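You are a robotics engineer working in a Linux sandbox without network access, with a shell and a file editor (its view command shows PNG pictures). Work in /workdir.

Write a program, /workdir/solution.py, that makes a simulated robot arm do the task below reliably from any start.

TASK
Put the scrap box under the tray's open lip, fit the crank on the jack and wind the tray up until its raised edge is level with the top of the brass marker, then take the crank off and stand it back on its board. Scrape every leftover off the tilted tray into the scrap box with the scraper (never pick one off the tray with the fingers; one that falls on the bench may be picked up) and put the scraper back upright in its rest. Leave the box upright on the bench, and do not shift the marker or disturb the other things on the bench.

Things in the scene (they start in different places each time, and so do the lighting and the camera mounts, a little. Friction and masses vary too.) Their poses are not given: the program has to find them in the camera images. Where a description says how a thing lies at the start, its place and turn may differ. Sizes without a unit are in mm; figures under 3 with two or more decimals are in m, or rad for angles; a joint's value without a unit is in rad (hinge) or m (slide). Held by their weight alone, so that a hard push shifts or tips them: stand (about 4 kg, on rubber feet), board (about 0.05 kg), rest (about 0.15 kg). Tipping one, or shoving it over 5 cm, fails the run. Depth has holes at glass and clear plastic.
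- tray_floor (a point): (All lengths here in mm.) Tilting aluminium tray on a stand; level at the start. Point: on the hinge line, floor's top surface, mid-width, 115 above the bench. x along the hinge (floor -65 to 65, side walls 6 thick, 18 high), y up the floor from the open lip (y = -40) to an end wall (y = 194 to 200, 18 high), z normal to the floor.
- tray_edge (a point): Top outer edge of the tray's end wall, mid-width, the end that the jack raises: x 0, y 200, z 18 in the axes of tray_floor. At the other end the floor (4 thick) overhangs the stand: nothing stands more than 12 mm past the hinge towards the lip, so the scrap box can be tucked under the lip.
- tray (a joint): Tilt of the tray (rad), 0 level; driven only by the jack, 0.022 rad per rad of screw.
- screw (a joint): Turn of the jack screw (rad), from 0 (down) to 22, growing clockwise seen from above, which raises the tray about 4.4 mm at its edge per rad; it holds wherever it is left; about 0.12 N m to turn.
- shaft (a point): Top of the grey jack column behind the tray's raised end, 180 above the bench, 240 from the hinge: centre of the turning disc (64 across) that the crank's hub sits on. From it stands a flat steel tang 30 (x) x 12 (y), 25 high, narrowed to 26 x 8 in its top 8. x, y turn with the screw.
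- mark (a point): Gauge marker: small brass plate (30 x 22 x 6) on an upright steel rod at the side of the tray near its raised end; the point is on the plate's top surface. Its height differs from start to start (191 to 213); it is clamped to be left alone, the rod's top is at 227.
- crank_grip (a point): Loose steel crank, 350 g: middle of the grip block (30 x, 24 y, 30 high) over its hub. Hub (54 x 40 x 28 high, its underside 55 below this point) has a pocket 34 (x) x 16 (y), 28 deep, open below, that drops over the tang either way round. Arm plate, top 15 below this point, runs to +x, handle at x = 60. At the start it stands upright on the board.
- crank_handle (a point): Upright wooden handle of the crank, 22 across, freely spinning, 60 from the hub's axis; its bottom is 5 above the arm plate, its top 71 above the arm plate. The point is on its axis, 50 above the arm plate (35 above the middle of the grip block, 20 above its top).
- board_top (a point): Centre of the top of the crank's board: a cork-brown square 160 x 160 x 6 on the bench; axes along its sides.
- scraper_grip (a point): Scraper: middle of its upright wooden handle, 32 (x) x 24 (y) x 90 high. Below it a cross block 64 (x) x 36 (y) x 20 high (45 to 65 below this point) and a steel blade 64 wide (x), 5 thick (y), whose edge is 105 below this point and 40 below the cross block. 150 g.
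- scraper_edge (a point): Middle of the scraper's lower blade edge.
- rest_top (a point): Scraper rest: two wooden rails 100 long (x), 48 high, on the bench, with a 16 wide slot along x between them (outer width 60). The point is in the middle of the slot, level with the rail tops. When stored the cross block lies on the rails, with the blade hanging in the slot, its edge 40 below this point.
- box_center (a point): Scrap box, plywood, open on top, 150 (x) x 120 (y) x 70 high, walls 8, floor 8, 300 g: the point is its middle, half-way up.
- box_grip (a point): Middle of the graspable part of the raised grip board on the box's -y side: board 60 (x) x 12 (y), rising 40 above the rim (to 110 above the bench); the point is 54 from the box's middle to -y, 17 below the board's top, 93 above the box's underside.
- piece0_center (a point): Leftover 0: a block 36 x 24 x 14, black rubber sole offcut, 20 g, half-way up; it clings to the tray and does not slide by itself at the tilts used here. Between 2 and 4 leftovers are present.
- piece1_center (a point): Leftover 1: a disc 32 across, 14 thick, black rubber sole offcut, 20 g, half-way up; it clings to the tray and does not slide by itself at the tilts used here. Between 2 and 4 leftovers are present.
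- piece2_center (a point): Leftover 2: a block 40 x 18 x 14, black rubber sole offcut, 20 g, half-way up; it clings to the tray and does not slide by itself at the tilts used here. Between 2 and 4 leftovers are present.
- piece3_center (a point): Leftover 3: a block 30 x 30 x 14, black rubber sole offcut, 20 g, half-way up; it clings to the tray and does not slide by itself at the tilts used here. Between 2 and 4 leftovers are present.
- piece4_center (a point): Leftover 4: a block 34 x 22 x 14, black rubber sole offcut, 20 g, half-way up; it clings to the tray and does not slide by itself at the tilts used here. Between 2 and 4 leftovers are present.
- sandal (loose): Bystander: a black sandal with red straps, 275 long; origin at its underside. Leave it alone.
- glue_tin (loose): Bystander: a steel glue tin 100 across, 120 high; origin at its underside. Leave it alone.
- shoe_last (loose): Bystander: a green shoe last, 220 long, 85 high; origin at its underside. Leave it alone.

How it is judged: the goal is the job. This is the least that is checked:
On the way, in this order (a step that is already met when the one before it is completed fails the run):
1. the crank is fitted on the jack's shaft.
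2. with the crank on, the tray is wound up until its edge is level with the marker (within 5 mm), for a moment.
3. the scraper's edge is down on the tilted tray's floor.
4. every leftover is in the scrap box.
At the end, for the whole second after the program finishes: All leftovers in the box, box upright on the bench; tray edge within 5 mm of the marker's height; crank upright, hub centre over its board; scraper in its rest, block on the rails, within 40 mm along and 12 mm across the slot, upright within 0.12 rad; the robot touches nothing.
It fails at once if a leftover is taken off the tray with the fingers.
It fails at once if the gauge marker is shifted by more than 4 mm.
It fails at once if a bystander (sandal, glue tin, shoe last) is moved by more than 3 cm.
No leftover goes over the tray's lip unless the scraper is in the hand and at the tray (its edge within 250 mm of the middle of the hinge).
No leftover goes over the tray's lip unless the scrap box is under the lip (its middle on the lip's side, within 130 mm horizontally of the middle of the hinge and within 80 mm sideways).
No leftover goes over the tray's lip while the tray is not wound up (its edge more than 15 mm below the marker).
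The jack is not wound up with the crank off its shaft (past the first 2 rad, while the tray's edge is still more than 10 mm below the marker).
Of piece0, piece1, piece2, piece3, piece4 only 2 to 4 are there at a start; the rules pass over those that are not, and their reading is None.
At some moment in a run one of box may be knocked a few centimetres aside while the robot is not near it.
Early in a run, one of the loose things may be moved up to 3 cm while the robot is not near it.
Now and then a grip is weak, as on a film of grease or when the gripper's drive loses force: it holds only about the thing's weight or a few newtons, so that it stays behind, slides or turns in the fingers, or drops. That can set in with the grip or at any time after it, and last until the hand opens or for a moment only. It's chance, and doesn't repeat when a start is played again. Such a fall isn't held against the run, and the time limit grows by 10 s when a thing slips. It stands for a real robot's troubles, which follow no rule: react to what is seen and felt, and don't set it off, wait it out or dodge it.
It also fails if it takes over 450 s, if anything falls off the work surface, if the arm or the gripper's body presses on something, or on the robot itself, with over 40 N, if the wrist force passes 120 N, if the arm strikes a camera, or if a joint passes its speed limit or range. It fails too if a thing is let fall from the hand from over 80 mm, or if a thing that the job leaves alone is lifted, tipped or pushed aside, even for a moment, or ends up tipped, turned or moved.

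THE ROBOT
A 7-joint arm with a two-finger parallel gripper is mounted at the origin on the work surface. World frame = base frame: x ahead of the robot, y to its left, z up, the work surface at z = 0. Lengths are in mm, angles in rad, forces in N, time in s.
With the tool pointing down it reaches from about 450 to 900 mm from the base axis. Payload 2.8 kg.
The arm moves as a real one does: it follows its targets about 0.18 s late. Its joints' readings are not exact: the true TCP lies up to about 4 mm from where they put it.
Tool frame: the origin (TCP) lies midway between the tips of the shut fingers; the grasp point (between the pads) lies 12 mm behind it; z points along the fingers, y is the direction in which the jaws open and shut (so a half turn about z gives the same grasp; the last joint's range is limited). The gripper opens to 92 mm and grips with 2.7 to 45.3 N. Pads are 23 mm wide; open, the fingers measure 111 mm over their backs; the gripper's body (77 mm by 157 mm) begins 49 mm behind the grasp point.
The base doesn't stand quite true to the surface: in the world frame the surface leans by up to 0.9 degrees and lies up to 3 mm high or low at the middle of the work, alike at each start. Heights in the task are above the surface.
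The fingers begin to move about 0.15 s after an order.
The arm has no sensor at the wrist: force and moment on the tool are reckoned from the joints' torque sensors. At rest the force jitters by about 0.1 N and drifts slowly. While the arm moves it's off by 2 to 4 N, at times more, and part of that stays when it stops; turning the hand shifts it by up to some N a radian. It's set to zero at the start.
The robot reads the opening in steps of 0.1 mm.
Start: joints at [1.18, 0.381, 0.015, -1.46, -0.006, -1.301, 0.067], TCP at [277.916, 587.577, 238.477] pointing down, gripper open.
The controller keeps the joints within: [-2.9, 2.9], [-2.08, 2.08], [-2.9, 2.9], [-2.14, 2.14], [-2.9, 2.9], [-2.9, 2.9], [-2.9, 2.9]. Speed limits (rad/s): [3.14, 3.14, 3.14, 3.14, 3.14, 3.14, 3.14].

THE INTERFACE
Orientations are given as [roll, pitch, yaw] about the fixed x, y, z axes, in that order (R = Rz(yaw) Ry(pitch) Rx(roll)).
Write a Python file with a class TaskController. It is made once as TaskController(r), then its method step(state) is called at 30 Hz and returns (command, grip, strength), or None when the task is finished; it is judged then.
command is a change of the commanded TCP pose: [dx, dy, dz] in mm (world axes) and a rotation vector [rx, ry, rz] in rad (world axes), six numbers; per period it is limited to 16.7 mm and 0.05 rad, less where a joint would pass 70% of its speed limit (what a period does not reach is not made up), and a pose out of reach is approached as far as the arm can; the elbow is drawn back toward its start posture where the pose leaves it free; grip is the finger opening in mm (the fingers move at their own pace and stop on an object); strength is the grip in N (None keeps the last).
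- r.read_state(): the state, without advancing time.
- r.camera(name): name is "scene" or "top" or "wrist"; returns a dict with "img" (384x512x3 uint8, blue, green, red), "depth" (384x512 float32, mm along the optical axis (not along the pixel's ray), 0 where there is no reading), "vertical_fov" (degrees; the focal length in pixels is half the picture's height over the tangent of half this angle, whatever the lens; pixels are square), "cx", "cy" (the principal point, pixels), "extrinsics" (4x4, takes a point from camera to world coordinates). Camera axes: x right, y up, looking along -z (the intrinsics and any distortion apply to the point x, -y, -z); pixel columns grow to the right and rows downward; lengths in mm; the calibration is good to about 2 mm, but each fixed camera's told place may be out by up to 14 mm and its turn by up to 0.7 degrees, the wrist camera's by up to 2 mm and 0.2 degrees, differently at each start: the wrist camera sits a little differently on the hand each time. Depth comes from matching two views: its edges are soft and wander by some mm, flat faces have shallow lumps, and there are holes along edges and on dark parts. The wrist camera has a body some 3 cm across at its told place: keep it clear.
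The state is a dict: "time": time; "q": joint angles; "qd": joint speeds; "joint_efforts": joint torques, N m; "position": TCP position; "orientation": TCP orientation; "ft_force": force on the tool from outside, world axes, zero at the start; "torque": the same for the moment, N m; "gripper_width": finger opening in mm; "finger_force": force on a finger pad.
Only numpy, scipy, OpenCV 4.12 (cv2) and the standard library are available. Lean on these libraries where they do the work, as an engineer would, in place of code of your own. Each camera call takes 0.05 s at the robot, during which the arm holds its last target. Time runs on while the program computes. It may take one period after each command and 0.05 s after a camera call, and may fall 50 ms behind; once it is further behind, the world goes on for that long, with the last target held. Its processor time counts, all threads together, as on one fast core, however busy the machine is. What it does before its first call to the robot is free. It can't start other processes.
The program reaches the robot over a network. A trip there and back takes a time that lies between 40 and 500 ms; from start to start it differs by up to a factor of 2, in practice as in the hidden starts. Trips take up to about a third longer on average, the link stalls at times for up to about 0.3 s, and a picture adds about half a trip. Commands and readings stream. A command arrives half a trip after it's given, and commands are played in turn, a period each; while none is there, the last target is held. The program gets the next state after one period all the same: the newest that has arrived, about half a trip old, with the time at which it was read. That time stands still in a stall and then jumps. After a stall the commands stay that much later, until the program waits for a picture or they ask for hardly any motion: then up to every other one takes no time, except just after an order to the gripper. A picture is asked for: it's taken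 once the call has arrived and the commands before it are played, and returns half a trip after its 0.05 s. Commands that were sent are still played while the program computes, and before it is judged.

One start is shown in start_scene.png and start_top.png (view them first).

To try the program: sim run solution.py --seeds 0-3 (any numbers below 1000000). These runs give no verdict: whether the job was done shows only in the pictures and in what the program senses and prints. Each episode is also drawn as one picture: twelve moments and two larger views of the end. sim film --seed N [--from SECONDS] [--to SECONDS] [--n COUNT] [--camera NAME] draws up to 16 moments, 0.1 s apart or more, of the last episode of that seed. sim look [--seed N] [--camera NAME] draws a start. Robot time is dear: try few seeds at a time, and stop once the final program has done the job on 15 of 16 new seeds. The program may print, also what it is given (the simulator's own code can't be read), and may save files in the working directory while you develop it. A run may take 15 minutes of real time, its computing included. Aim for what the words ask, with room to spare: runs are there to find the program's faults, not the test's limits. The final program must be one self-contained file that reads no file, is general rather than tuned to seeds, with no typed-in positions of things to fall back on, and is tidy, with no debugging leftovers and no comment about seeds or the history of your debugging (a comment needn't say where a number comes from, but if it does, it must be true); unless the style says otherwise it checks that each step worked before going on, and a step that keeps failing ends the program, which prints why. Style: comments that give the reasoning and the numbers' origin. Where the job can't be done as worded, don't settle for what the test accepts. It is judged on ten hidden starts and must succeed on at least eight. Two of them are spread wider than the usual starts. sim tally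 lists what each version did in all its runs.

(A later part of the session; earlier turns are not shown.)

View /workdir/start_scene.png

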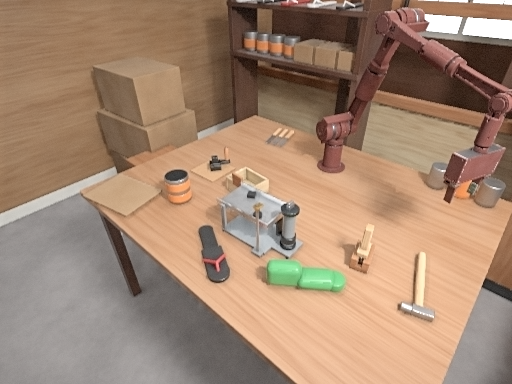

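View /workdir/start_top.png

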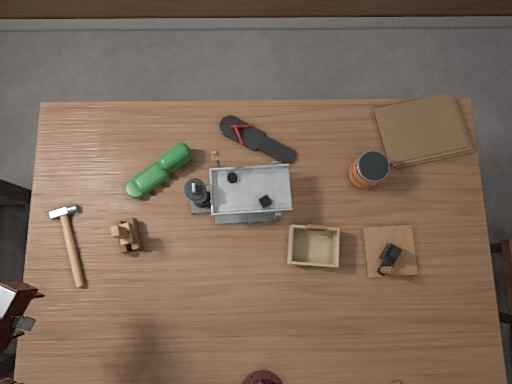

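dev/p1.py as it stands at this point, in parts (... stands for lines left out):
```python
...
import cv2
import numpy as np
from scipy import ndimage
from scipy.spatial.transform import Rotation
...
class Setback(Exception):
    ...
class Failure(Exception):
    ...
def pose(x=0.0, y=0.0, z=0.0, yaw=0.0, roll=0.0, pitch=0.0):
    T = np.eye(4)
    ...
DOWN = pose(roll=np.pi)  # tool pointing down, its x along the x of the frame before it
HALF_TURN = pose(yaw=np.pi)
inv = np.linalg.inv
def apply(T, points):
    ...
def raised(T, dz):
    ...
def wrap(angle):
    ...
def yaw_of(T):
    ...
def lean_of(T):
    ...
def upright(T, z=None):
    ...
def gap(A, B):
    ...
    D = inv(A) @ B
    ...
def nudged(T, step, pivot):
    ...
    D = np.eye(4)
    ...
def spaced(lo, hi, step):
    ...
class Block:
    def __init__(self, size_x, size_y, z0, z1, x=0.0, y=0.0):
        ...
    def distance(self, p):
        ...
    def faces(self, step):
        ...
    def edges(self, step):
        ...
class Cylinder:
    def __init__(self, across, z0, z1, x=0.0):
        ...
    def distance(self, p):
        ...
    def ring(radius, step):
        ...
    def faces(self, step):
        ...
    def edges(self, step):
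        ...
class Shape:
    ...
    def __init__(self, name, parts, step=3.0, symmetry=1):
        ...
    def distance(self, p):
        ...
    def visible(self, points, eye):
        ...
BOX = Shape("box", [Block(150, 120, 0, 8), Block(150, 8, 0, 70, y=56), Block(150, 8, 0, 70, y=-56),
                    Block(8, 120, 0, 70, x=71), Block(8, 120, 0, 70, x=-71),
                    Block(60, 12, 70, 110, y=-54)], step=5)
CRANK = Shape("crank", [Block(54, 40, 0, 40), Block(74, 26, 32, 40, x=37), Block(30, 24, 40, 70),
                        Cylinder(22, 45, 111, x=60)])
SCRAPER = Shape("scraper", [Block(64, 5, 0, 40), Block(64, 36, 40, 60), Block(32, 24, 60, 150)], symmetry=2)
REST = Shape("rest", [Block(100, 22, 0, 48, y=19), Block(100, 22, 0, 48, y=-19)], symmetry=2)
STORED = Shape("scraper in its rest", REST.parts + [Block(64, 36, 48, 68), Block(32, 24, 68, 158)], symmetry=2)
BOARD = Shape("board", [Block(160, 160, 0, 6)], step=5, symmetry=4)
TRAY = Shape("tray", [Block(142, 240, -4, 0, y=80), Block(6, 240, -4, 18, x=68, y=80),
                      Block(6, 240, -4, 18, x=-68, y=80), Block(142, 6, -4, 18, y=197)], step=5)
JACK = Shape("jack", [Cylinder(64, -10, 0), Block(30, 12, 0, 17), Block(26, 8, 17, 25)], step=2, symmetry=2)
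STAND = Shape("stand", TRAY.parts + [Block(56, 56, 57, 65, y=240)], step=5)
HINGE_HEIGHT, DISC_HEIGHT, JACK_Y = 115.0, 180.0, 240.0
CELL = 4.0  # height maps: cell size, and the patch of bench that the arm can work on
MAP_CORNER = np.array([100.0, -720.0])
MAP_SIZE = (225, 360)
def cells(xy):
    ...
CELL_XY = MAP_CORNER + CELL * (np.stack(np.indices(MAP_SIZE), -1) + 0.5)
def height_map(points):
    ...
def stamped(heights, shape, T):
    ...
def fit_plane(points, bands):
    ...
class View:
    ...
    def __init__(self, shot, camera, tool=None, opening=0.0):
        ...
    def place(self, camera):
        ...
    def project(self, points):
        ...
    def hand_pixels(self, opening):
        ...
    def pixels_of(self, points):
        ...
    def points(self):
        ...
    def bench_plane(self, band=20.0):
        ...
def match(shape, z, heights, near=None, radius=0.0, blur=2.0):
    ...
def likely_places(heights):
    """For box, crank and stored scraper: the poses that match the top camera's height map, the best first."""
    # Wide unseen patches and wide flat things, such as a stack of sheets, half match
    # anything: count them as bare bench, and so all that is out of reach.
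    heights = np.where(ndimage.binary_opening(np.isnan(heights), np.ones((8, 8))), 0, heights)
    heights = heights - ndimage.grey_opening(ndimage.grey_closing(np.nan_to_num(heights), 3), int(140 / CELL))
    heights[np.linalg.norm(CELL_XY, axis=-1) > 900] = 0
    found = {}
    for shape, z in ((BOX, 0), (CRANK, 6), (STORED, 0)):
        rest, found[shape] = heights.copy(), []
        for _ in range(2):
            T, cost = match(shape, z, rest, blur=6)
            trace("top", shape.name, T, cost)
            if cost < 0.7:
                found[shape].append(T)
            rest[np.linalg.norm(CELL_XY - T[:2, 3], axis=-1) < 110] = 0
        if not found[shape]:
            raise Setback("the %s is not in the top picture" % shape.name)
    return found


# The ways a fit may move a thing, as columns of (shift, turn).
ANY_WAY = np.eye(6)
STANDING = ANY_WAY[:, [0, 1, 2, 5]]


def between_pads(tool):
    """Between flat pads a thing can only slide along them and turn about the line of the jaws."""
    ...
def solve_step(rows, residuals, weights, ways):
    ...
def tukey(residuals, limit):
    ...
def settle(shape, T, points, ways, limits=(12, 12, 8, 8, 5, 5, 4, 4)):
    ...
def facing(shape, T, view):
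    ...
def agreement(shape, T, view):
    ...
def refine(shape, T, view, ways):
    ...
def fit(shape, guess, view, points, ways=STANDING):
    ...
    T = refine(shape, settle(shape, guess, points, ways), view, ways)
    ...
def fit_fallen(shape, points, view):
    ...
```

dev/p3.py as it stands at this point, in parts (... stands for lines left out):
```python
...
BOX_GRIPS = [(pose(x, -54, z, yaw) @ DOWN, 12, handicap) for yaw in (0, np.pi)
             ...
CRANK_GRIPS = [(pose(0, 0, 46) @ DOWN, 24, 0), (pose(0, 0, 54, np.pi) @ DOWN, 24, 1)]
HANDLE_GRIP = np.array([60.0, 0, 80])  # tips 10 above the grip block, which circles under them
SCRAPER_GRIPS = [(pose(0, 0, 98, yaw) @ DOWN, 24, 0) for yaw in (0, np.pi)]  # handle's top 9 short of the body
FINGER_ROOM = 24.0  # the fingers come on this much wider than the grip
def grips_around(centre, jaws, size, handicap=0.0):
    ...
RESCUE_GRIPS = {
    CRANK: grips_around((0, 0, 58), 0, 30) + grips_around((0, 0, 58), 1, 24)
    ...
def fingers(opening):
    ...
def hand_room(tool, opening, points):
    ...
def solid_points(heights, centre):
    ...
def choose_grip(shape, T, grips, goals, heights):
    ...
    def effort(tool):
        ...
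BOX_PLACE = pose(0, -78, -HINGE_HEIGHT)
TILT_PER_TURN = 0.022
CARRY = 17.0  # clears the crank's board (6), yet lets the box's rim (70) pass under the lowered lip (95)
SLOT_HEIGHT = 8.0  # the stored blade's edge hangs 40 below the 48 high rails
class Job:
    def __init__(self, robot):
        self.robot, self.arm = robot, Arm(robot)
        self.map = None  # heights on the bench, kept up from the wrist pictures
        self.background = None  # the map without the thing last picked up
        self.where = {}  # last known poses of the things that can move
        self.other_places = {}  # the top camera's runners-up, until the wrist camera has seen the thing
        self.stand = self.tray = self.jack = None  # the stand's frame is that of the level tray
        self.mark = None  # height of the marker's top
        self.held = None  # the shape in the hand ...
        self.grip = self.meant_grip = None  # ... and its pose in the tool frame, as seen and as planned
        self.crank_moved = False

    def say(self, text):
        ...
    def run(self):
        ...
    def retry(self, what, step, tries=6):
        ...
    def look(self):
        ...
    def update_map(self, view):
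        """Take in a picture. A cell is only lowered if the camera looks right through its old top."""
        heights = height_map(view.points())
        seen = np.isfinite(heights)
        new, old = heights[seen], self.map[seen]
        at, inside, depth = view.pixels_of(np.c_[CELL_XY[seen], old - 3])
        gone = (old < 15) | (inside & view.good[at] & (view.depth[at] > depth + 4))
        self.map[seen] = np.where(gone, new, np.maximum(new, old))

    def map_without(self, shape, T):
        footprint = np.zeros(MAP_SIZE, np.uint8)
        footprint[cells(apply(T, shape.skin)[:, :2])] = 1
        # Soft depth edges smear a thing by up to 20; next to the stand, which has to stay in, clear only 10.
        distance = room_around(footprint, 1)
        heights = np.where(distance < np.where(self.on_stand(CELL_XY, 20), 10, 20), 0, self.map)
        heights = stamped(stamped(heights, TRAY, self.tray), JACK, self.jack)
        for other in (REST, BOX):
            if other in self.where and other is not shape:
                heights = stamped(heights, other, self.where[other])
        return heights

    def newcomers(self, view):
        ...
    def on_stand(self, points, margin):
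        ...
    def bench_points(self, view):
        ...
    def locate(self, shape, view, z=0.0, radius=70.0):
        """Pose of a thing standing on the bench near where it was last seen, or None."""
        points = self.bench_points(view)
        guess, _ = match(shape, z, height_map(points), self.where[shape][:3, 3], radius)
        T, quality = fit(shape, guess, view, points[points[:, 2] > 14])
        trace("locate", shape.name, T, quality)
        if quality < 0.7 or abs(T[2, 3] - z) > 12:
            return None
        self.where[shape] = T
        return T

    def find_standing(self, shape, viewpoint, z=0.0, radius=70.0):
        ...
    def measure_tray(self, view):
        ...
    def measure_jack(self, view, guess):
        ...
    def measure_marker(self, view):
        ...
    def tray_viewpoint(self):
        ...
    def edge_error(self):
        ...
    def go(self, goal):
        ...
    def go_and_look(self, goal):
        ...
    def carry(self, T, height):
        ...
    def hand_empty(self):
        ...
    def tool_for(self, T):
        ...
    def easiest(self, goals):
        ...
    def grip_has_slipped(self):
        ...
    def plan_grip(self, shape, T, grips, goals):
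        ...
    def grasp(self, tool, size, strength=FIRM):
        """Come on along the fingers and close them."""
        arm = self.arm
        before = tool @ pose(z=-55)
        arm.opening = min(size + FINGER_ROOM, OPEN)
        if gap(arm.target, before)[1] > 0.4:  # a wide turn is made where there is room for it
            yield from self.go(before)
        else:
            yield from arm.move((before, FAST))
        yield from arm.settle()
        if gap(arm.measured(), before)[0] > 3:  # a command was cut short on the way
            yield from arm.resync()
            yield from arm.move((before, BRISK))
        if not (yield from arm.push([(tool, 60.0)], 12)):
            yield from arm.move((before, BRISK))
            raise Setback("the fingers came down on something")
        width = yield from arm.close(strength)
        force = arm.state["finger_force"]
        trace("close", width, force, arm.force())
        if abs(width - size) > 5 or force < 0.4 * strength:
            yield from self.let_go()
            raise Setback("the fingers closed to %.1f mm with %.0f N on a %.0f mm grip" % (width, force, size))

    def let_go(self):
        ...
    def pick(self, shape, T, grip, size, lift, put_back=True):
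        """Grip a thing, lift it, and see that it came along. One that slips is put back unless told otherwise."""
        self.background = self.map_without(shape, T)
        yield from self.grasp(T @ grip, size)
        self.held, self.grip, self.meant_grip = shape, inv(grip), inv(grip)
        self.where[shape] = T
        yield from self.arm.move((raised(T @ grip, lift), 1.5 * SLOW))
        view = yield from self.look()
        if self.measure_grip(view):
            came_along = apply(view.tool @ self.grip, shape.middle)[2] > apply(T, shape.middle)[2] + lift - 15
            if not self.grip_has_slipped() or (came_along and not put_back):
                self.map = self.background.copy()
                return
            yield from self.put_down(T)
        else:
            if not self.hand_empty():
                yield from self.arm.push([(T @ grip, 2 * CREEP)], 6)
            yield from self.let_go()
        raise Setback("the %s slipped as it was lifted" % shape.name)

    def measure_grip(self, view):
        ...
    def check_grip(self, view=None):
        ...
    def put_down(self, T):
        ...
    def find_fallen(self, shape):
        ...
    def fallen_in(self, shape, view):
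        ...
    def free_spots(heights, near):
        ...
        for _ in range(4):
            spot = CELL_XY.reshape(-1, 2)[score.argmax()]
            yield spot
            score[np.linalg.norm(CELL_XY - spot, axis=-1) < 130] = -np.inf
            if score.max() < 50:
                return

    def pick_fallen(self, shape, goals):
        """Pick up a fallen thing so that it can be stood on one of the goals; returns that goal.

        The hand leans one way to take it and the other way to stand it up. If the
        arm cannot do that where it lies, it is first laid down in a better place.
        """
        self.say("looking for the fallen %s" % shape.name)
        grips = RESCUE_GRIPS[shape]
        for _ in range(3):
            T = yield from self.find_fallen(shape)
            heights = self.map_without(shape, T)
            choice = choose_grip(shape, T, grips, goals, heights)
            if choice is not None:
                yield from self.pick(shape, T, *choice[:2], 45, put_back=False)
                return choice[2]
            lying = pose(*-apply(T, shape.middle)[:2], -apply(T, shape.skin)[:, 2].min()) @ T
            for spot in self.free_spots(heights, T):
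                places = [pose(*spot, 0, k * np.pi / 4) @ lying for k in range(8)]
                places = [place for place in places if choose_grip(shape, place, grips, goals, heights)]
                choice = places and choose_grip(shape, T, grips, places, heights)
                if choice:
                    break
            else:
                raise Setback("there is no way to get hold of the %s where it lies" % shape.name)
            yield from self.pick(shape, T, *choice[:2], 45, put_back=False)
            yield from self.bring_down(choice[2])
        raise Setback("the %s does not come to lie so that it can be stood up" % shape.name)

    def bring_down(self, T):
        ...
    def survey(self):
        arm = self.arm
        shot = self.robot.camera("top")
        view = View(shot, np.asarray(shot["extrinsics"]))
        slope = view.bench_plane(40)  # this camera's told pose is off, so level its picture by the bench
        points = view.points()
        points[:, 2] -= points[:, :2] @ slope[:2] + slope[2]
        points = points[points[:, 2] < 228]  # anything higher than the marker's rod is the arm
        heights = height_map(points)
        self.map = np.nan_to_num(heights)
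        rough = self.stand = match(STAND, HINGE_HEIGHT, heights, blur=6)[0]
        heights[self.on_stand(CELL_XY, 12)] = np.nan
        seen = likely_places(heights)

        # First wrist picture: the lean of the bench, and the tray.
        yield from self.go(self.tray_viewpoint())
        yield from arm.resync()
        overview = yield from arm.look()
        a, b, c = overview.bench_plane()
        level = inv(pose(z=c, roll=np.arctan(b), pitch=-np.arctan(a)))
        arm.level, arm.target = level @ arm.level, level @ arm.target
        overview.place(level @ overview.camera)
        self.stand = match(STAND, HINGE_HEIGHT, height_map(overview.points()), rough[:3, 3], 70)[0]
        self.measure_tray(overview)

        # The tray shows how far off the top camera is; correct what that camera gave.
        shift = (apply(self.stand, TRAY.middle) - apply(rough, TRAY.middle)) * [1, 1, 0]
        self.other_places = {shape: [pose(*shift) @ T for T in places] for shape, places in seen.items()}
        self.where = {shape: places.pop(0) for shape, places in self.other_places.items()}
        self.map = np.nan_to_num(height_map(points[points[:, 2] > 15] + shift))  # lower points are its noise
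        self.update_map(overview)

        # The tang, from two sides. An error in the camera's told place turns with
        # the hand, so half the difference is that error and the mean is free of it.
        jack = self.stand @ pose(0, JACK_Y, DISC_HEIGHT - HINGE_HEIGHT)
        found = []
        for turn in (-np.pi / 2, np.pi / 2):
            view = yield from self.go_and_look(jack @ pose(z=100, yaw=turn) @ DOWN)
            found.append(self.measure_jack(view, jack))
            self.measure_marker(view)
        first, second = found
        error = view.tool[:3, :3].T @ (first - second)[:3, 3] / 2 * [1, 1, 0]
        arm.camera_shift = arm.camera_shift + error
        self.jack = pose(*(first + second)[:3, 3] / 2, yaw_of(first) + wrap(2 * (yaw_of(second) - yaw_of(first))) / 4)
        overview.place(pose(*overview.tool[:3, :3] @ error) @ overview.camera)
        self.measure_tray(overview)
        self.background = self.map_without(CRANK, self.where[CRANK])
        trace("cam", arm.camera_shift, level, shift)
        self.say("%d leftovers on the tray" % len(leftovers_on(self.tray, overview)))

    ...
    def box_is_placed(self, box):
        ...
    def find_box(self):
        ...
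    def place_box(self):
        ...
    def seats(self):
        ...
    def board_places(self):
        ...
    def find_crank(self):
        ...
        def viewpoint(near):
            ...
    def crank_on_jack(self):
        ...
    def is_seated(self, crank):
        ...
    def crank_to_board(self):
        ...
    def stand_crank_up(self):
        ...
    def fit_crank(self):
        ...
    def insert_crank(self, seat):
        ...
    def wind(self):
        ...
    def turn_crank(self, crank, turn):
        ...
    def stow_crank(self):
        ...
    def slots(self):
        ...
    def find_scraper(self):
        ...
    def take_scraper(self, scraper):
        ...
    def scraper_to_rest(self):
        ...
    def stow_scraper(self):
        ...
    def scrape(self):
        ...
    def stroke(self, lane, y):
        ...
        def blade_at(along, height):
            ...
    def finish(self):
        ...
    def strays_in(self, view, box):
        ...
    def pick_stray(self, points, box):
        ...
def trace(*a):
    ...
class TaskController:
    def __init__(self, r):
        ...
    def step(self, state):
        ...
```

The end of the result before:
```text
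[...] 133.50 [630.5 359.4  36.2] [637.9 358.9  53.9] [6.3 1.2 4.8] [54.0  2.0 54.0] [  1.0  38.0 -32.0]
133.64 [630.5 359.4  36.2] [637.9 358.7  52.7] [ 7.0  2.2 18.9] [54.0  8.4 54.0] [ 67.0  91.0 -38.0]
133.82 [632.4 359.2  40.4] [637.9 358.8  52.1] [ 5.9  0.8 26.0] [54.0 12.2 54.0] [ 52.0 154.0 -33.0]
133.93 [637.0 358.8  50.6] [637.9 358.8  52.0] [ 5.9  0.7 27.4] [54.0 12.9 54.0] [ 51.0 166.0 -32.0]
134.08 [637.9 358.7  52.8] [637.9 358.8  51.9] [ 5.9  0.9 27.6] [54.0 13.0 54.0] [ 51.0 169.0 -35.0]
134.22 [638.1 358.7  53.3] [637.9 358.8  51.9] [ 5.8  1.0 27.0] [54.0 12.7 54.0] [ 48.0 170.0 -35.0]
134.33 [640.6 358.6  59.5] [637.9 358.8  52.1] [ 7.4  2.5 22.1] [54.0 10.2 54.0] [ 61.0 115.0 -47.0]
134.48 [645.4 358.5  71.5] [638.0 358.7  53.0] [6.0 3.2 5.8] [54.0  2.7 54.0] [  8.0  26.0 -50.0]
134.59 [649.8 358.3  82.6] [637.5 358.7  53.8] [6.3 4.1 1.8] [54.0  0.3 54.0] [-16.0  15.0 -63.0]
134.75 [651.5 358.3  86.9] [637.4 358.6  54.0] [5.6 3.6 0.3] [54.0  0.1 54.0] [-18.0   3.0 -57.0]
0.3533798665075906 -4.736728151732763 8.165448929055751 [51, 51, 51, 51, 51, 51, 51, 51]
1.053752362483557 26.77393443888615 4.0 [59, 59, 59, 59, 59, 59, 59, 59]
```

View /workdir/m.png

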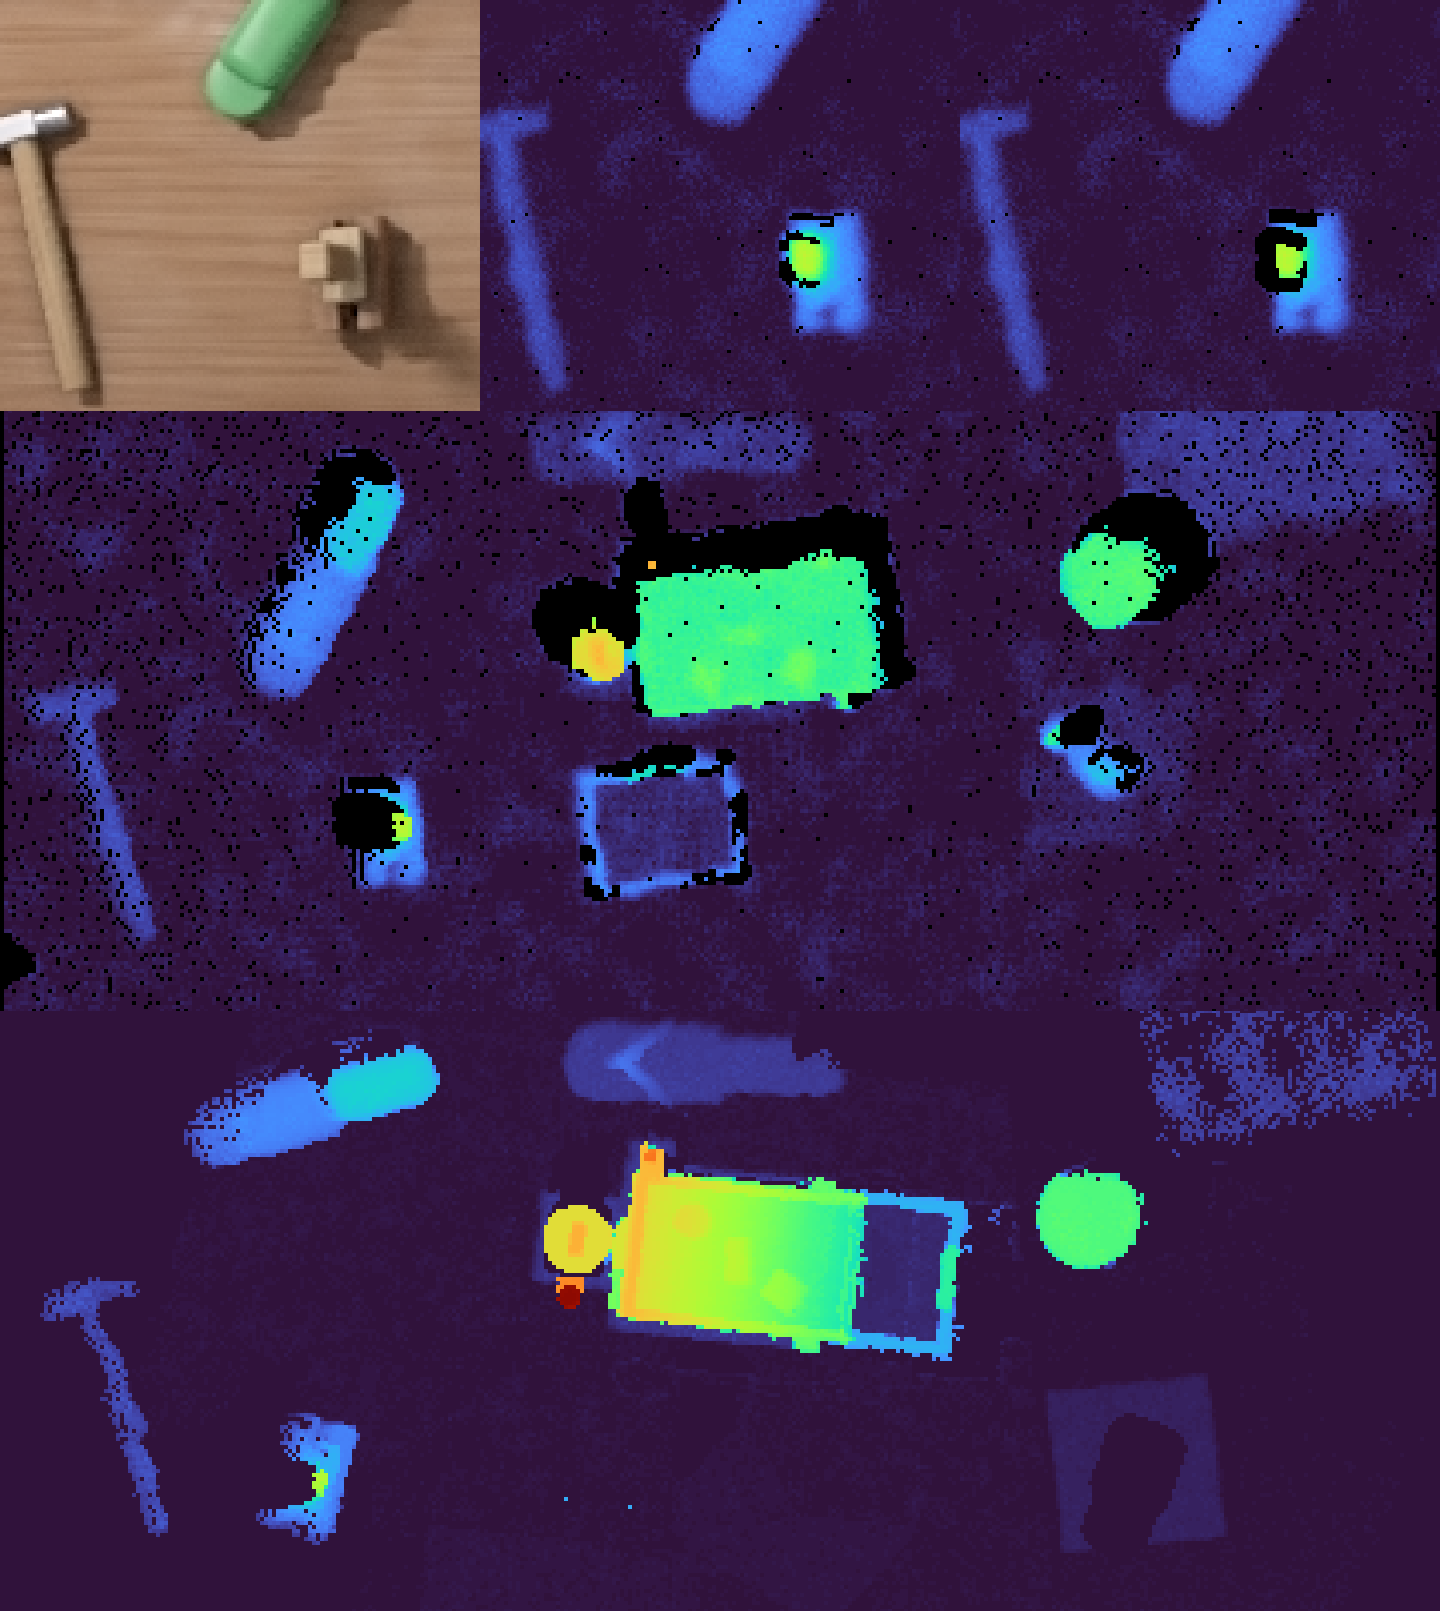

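```bash
cd /workdir; python3 - <<'E'
def rep(a,b):
    global s
    assert a in s,a
    s=s.replace(a,b)
s=open('dev/p1.py').read()
a=s.index("    # Wide unseen patches"); b=s.index("# The ways a fit may")
s=s[:a]+'''    # Wide unseen patches and wide flat things, such as a stack of sheets, half match
    # anything: count them as bare bench, and so all that is out of reach.
    heights = np.where(ndimage.binary_opening(np.isnan(heights), np.ones((22, 22))), 0, heights)
    heights = heights - ndimage.grey_opening(ndimage.grey_closing(np.nan_to_num(heights), 3), int(140 / CELL))
    heights[np.linalg.norm(CELL_XY, axis=-1) > 900] = 0
    found = {}
    for shape, z in ((BOX, 0), (STORED, 0), (CRANK, 6)):
        rest, ranked = heights.copy(), []
        for _ in range(3):
            T, cost = match(shape, z, rest, blur=6)
            around = np.linalg.norm(CELL_XY - apply(T, shape.middle)[:2], axis=-1) < shape.reach + 15
            # Blurred as they are, the things differ most in how high they reach; and no two share a place.
            cost += max(abs(np.nanmax(heights[around], initial=0) - z - shape.skin[:, 2].max()) - 15, 0) / 150
            cost += 0.2 * any(gap(T, places[0])[0] < 110 for places in found.values())
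            ranked.append((cost, T))
            rest[around] = 0
        ranked.sort(key=lambda pair: pair[0])
        trace("top", shape.name, ranked[0][1], np.array([cost for cost, _ in ranked]))
        found[shape] = [T for _, T in ranked]
    return found


'''+s[b:]
open('dev/p1.py','w').write(s)
s=open('dev/p3.py').read()
a=s.index("        heights = height_map(view.points())\n        seen ="); b=s.index("    def map_without")
s=s[:a]+'''        heights = height_map(view.points())
        tall = self.map > 15
        at, inside, depth = view.pixels_of(np.c_[CELL_XY[tall], self.map[tall] - 3])
        gone = ~tall & np.isfinite(heights)
        gone[tall] = inside & view.good[at] & (view.depth[at] > depth + 4)
        self.map = np.fmax(np.where(gone, 0, self.map), heights)

'''+s[b:]
rep('''        heights = stamped(stamped(heights, TRAY''','''        if shape is CRANK:  # on the jack, it has swept a circle
            heights[(np.linalg.norm(CELL_XY - self.jack[:2, 3], axis=-1) < 85) & (heights > 205)] = 0
        heights = stamped(stamped(heights, TRAY''')
rep('''            T = yield from self.find_fallen(shape)
            heights = self.map_without(shape, T)
''','''            T, view = yield from self.find_fallen(shape)
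            points = view.points()  # it may lie against or on something, which must stay in the map
            heights = np.fmax(self.map_without(shape, T), height_map(points[shape.distance(apply(inv(T), points)) > 8]))
            grips = [grip for grip in RESCUE_GRIPS[shape] if not self.was_blocked(T @ grip[0])]
''')
rep('''        grips = RESCUE_GRIPS[shape]
''','')
rep('''                self.where[shape] = T
                return T
        raise Failure("the %s is nowhere''','''                self.where[shape] = T
                return T, view
        raise Failure("the %s is nowhere''')
rep('''    def pick_fallen(''','''    def was_blocked(self, tool):
        return any(np.linalg.norm((tool - other)[:3, 3]) < 15 and tool[:3, 2] @ other[:3, 2] > 0.94
                   for other in self.blocked)

    def pick_fallen(''')
rep('''        self.crank_moved = False
''','''        self.blocked = []  # tool poses that the fingers could not get to
        self.crank_moved = False
''')
rep('''            yield from arm.move((before, BRISK))
            raise Setback("the fingers came down''','''            self.blocked.append(tool)
            yield from arm.move((before, BRISK))
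            raise Setback("the fingers came down''')
rep("        heights[self.on_stand(CELL_XY, 12)] = np.nan\n","        heights[self.on_stand(CELL_XY, 20)] = 0\n")
rep('''        self.other_places = {shape: [pose''','''        self.other_places = {shape: [pose''')
open('dev/p3.py','w').write(s)
E
cat > dev/snap.py <<'E'
import pickle,zlib,numpy as np
class TaskController:
    def __init__(s,r): s.r=r
    def step(s,st):
        c=s.r.camera('top'); n='%08x'%zlib.crc32(str(c['cx']).encode()); pickle.dump(c,open('/workdir/data/top_%s.pkl'%n,'wb')); print(n)
E
time sim run dev/snap.py --seeds 14-53 | grep -E "^seed.*ran|^    [0-9a-f]{8}" | paste - - | awk '{print $2,$NF}' > dev/tops.txt; wc -l dev/tops.txt
cat dev/t6.py - > dev/t8.py <<'E'
ims=[]
def trace(*a): print(a[1][:5],a[2][:2,3],a[3],end='; ')
for l in open('dev/tops.txt'):
    sd,n=l.split(); c=pickle.load(open('data/top_%s.pkl'%n,'rb')); v=View(c,np.array(c['extrinsics'])); j=Job(None)
    k=v.bench_plane(40); P=v.points(); P[:,2]-=P[:,:2]@k[:2]+k[2]; H=height_map(P[P[:,2]<228])
    j.stand,c=match(STAND,115,H,blur=6); print(sd,j.stand[:2,3],'%.2f %.2f'%(yaw_of(j.stand),c),end=' '); H[j.on_stand(CELL_XY,20)]=0; F=likely_places(H); print()
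    im=v.img.copy()
    for s,T,co in [(STAND,j.stand,(255,0,0)),(BOX,F[BOX][0],(0,255,0)),(CRANK,F[CRANK][0],(0,255,255)),(STORED,F[STORED][0],(255,0,255))]:
        for u in v.project(apply(T,s.edge))[0].astype(int): cv2.circle(im,tuple(u),0,co)
    ims.append(cv2.putText(im[100:320,60:460].copy(),sd,(3,18),0,.6,(255,255,255),2))
cv2.imwrite('m.png',np.vstack([np.hstack(ims[i:i+5]) for i in range(0,40,5)]))
E
OMP_NUM_THREADS=1 OPENBLAS_NUM_THREADS=1 python3 dev/t8.py
```

View /workdir/m.png

```text
40 dev/tops.txt
14: [546. -38.] 0.13 0.06 box [ 394. -126.] [0.42 0.52 0.57]; scrap [ 462. -402.] [0.23 0.5  0.66]; crank [410. 346.] [0.17 0.63 0.74]; 
15: [546. -38.] 0.13 0.06 box [ 394. -126.] [0.42 0.52 0.57]; scrap [ 462. -402.] [0.23 0.5  0.66]; crank [410. 346.] [0.17 0.63 0.74]; 
16: [546. -38.] 0.13 0.06 box [ 394. -126.] [0.42 0.52 0.57]; scrap [ 462. -402.] [0.23 0.5  0.66]; crank [410. 346.] [0.17 0.63 0.74]; 
17: [546. -38.] 0.13 0.06 box [ 394. -126.] [0.42 0.52 0.57]; scrap [ 462. -402.] [0.23 0.5  0.66]; crank [410. 346.] [0.17 0.63 0.74]; 
18: [546. -38.] 0.13 0.06 box [ 394. -126.] [0.42 0.52 0.57]; scrap [ 462. -402.] [0.23 0.5  0.66]; crank [410. 346.] [0.17 0.63 0.74]; 
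19: [546. -38.] 0.13 0.06 box [ 394. -126.] [0.42 0.52 0.57]; scrap [ 462. -402.] [0.23 0.5  0.66]; crank [410. 346.] [0.17 0.63 0.74]; 
20: [546. -38.] 0.13 0.06 box [ 394. -126.] [0.42 0.52 0.57]; scrap [ 462. -402.] [0.23 0.5  0.66]; crank [410. 346.] [0.17 0.63 0.74]; 
21: [546. -38.] 0.13 0.06 box [ 394. -126.] [0.42 0.52 0.57]; scrap [ 462. -402.] [0.23 0.5  0.66]; crank [410. 346.] [0.17 0.63 0.74]; 
22: [546. -38.] 0.13 0.06 box [ 394. -126.] [0.42 0.52 0.57]; scrap [ 462. -402.] [0.23 0.5  0.66]; crank [410. 346.] [0.17 0.63 0.74]; 
23: [546. -38.] 0.13 0.06 box [ 394. -126.] [0.42 0.52 0.57]; scrap [ 462. -402.] [0.23 0.5  0.66]; crank [410. 346.] [0.17 0.63 0.74]; 
24: [546. -38.] 0.13 0.06 box [ 394. -126.] [0.42 0.52 0.57]; scrap [ 462. -402.] [0.23 0.5  0.66]; crank [410. 346.] [0.17 0.63 0.74]; 
25: [546. -38.] 0.13 0.06 box [ 394. -126.] [0.42 0.52 0.57]; scrap [ 462. -402.] [0.23 0.5  0.66]; crank [410. 346.] [0.17 0.63 0.74]; 
26: [546. -38.] 0.13 0.06 box [ 394. -126.] [0.42 0.52 0.57]; scrap [ 462. -402.] [0.23 0.5  0.66]; crank [410. 346.] [0.17 0.63 0.74]; 
27: [546. -38.] 0.13 0.06 box [ 394. -126.] [0.42 0.52 0.57]; scrap [ 462. -402.] [0.23 0.5  0.66]; crank [410. 346.] [0.17 0.63 0.74]; 
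28: [546. -38.] 0.13 0.06 box [ 394. -126.] [0.42 0.52 0.57]; scrap [ 462. -402.] [0.23 0.5  0.66]; crank [410. 346.] [0.17 0.63 0.74]; 
29: [546. -38.] 0.13 0.06 box [ 394. -126.] [0.42 0.52 0.57]; scrap [ 462. -402.] [0.23 0.5  0.66]; crank [410. 346.] [0.17 0.63 0.74]; 
30: [546. -38.] 0.13 0.06 box [ 394. -126.] [0.42 0.52 0.57]; scrap [ 462. -402.] [0.23 0.5  0.66]; crank [410. 346.] [0.17 0.63 0.74]; 
31: [546. -38.] 0.13 0.06 box [ 394. -126.] [0.42 0.52 0.57]; scrap [ 462. -402.] [0.23 0.5  0.66]; crank [410. 346.] [0.17 0.63 0.74]; 
32: [546. -38.] 0.13 0.06 box [ 394. -126.] [0.42 0.52 0.57]; scrap [ 462. -402.] [0.23 0.5  0.66]; crank [410. 346.] [0.17 0.63 0.74]; 
33: [546. -38.] 0.13 0.06 box [ 394. -126.] [0.42 0.52 0.57]; scrap [ 462. -402.] [0.23 0.5  0.66]; crank [410. 346.] [0.17 0.63 0.74]; 
34: [546. -38.] 0.13 0.06 box [ 394. -126.] [0.42 0.52 0.57]; scrap [ 462. -402.] [0.23 0.5  0.66]; crank [410. 346.] [0.17 0.63 0.74]; 
35: [546. -38.] 0.13 0.06 box [ 394. -126.] [0.42 0.52 0.57]; scrap [ 462. -402.] [0.23 0.5  0.66]; crank [410. 346.] [0.17 0.63 0.74]; 
36: [546. -38.] 0.13 0.06 box [ 394. -126.] [0.42 0.52 0.57]; scrap [ 462. -402.] [0.23 0.5  0.66]; crank [410. 346.] [0.17 0.63 0.74]; 
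37: [546. -38.] 0.13 0.06 box [ 394. -126.] [0.42 0.52 0.57]; scrap [ 462. -402.] [0.23 0.5  0.66]; crank [410. 346.] [0.17 0.63 0.74]; 
38: [546. -38.] 0.13 0.06 box [ 394. -126.] [0.42 0.52 0.57]; scrap [ 462. -402.] [0.23 0.5  0.66]; crank [410. 346.] [0.17 0.63 0.74]; 
39: [546. -38.] 0.13 0.06 box [ 394. -126.] [0.42 0.52 0.57]; scrap [ 462. -402.] [0.23 0.5  0.66]; crank [410. 346.] [0.17 0.63 0.74]; 
40: [546. -38.] 0.13 0.06 box [ 394. -126.] [0.42 0.52 0.57]; scrap [ 462. -402.] [0.23 0.5  0.66]; crank [410. 346.] [0.17 0.63 0.74]; 
41: [546. -38.] 0.13 0.06 box [ 394. -126.] [0.42 0.52 0.57]; scrap [ 462. -402.] [0.23 0.5  0.66]; crank [410. 346.] [0.17 0.63 0.74]; 
42: [546. -38.] 0.13 0.06 box [ 394. -126.] [0.42 0.52 0.57]; scrap [ 462. -402.] [0.23 0.5  0.66]; crank [410. 346.] [0.17 0.63 0.74]; 
43: [546. -38.] 0.13 0.06 box [ 394. -126.] [0.42 0.52 0.57]; scrap [ 462. -402.] [0.23 0.5  0.66]; crank [410. 346.] [0.17 0.63 0.74]; 
44: [546. -38.] 0.13 0.06 box [ 394. -126.] [0.42 0.52 0.57]; scrap [ 462. -402.] [0.23 0.5  0.66]; crank [410. 346.] [0.17 0.63 0.74]; 
45: [546. -38.] 0.13 0.06 box [ 394. -126.] [0.42 0.52 0.57]; scrap [ 462. -402.] [0.23 0.5  0.66]; crank [410. 346.] [0.17 0.63 0.74]; 
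46: [546. -38.] 0.13 0.06 box [ 394. -126.] [0.42 0.52 0.57]; scrap [ 462. -402.] [0.23 0.5  0.66]; crank [410. 346.] [0.17 0.63 0.74]; 
47: [546. -38.] 0.13 0.06 box [ 394. -126.] [0.42 0.52 0.57]; scrap [ 462. -402.] [0.23 0.5  0.66]; crank [410. 346.] [0.17 0.63 0.74]; 
48: [546. -38.] 0.13 0.06 box [ 394. -126.] [0.42 0.52 0.57]; scrap [ 462. -402.] [0.23 0.5  0.66]; crank [410. 346.] [0.17 0.63 0.74]; 
49: [546. -38.] 0.13 0.06 box [ 394. -126.] [0.42 0.52 0.57]; scrap [ 462. -402.] [0.23 0.5  0.66]; crank [410. 346.] [0.17 0.63 0.74]; 
50: [546. -38.] 0.13 0.06 box [ 394. -126.] [0.42 0.52 0.57]; scrap [ 462. -402.] [0.23 0.5  0.66]; crank [410. 346.] [0.17 0.63 0.74]; 
51: [546. -38.] 0.13 0.06 box [ 394. -126.] [0.42 0.52 0.57]; scrap [ 462. -402.] [0.23 0.5  0.66]; crank [410. 346.] [0.17 0.63 0.74]; 
52: [546. -38.] 0.13 0.06 box [ 394. -126.] [0.42 0.52 0.57]; scrap [ 462. -402.] [0.23 0.5  0.66]; crank [410. 346.] [0.17 0.63 0.74]; 
53: [546. -38.] 0.13 0.06 box [ 394. -126.] [0.42 0.52 0.57]; scrap [ 462. -402.] [0.23 0.5  0.66]; crank [410. 346.] [0.17 0.63 0.74]; 

real	0m45.189s
user	0m0.054s
sys	0m0.007s
```

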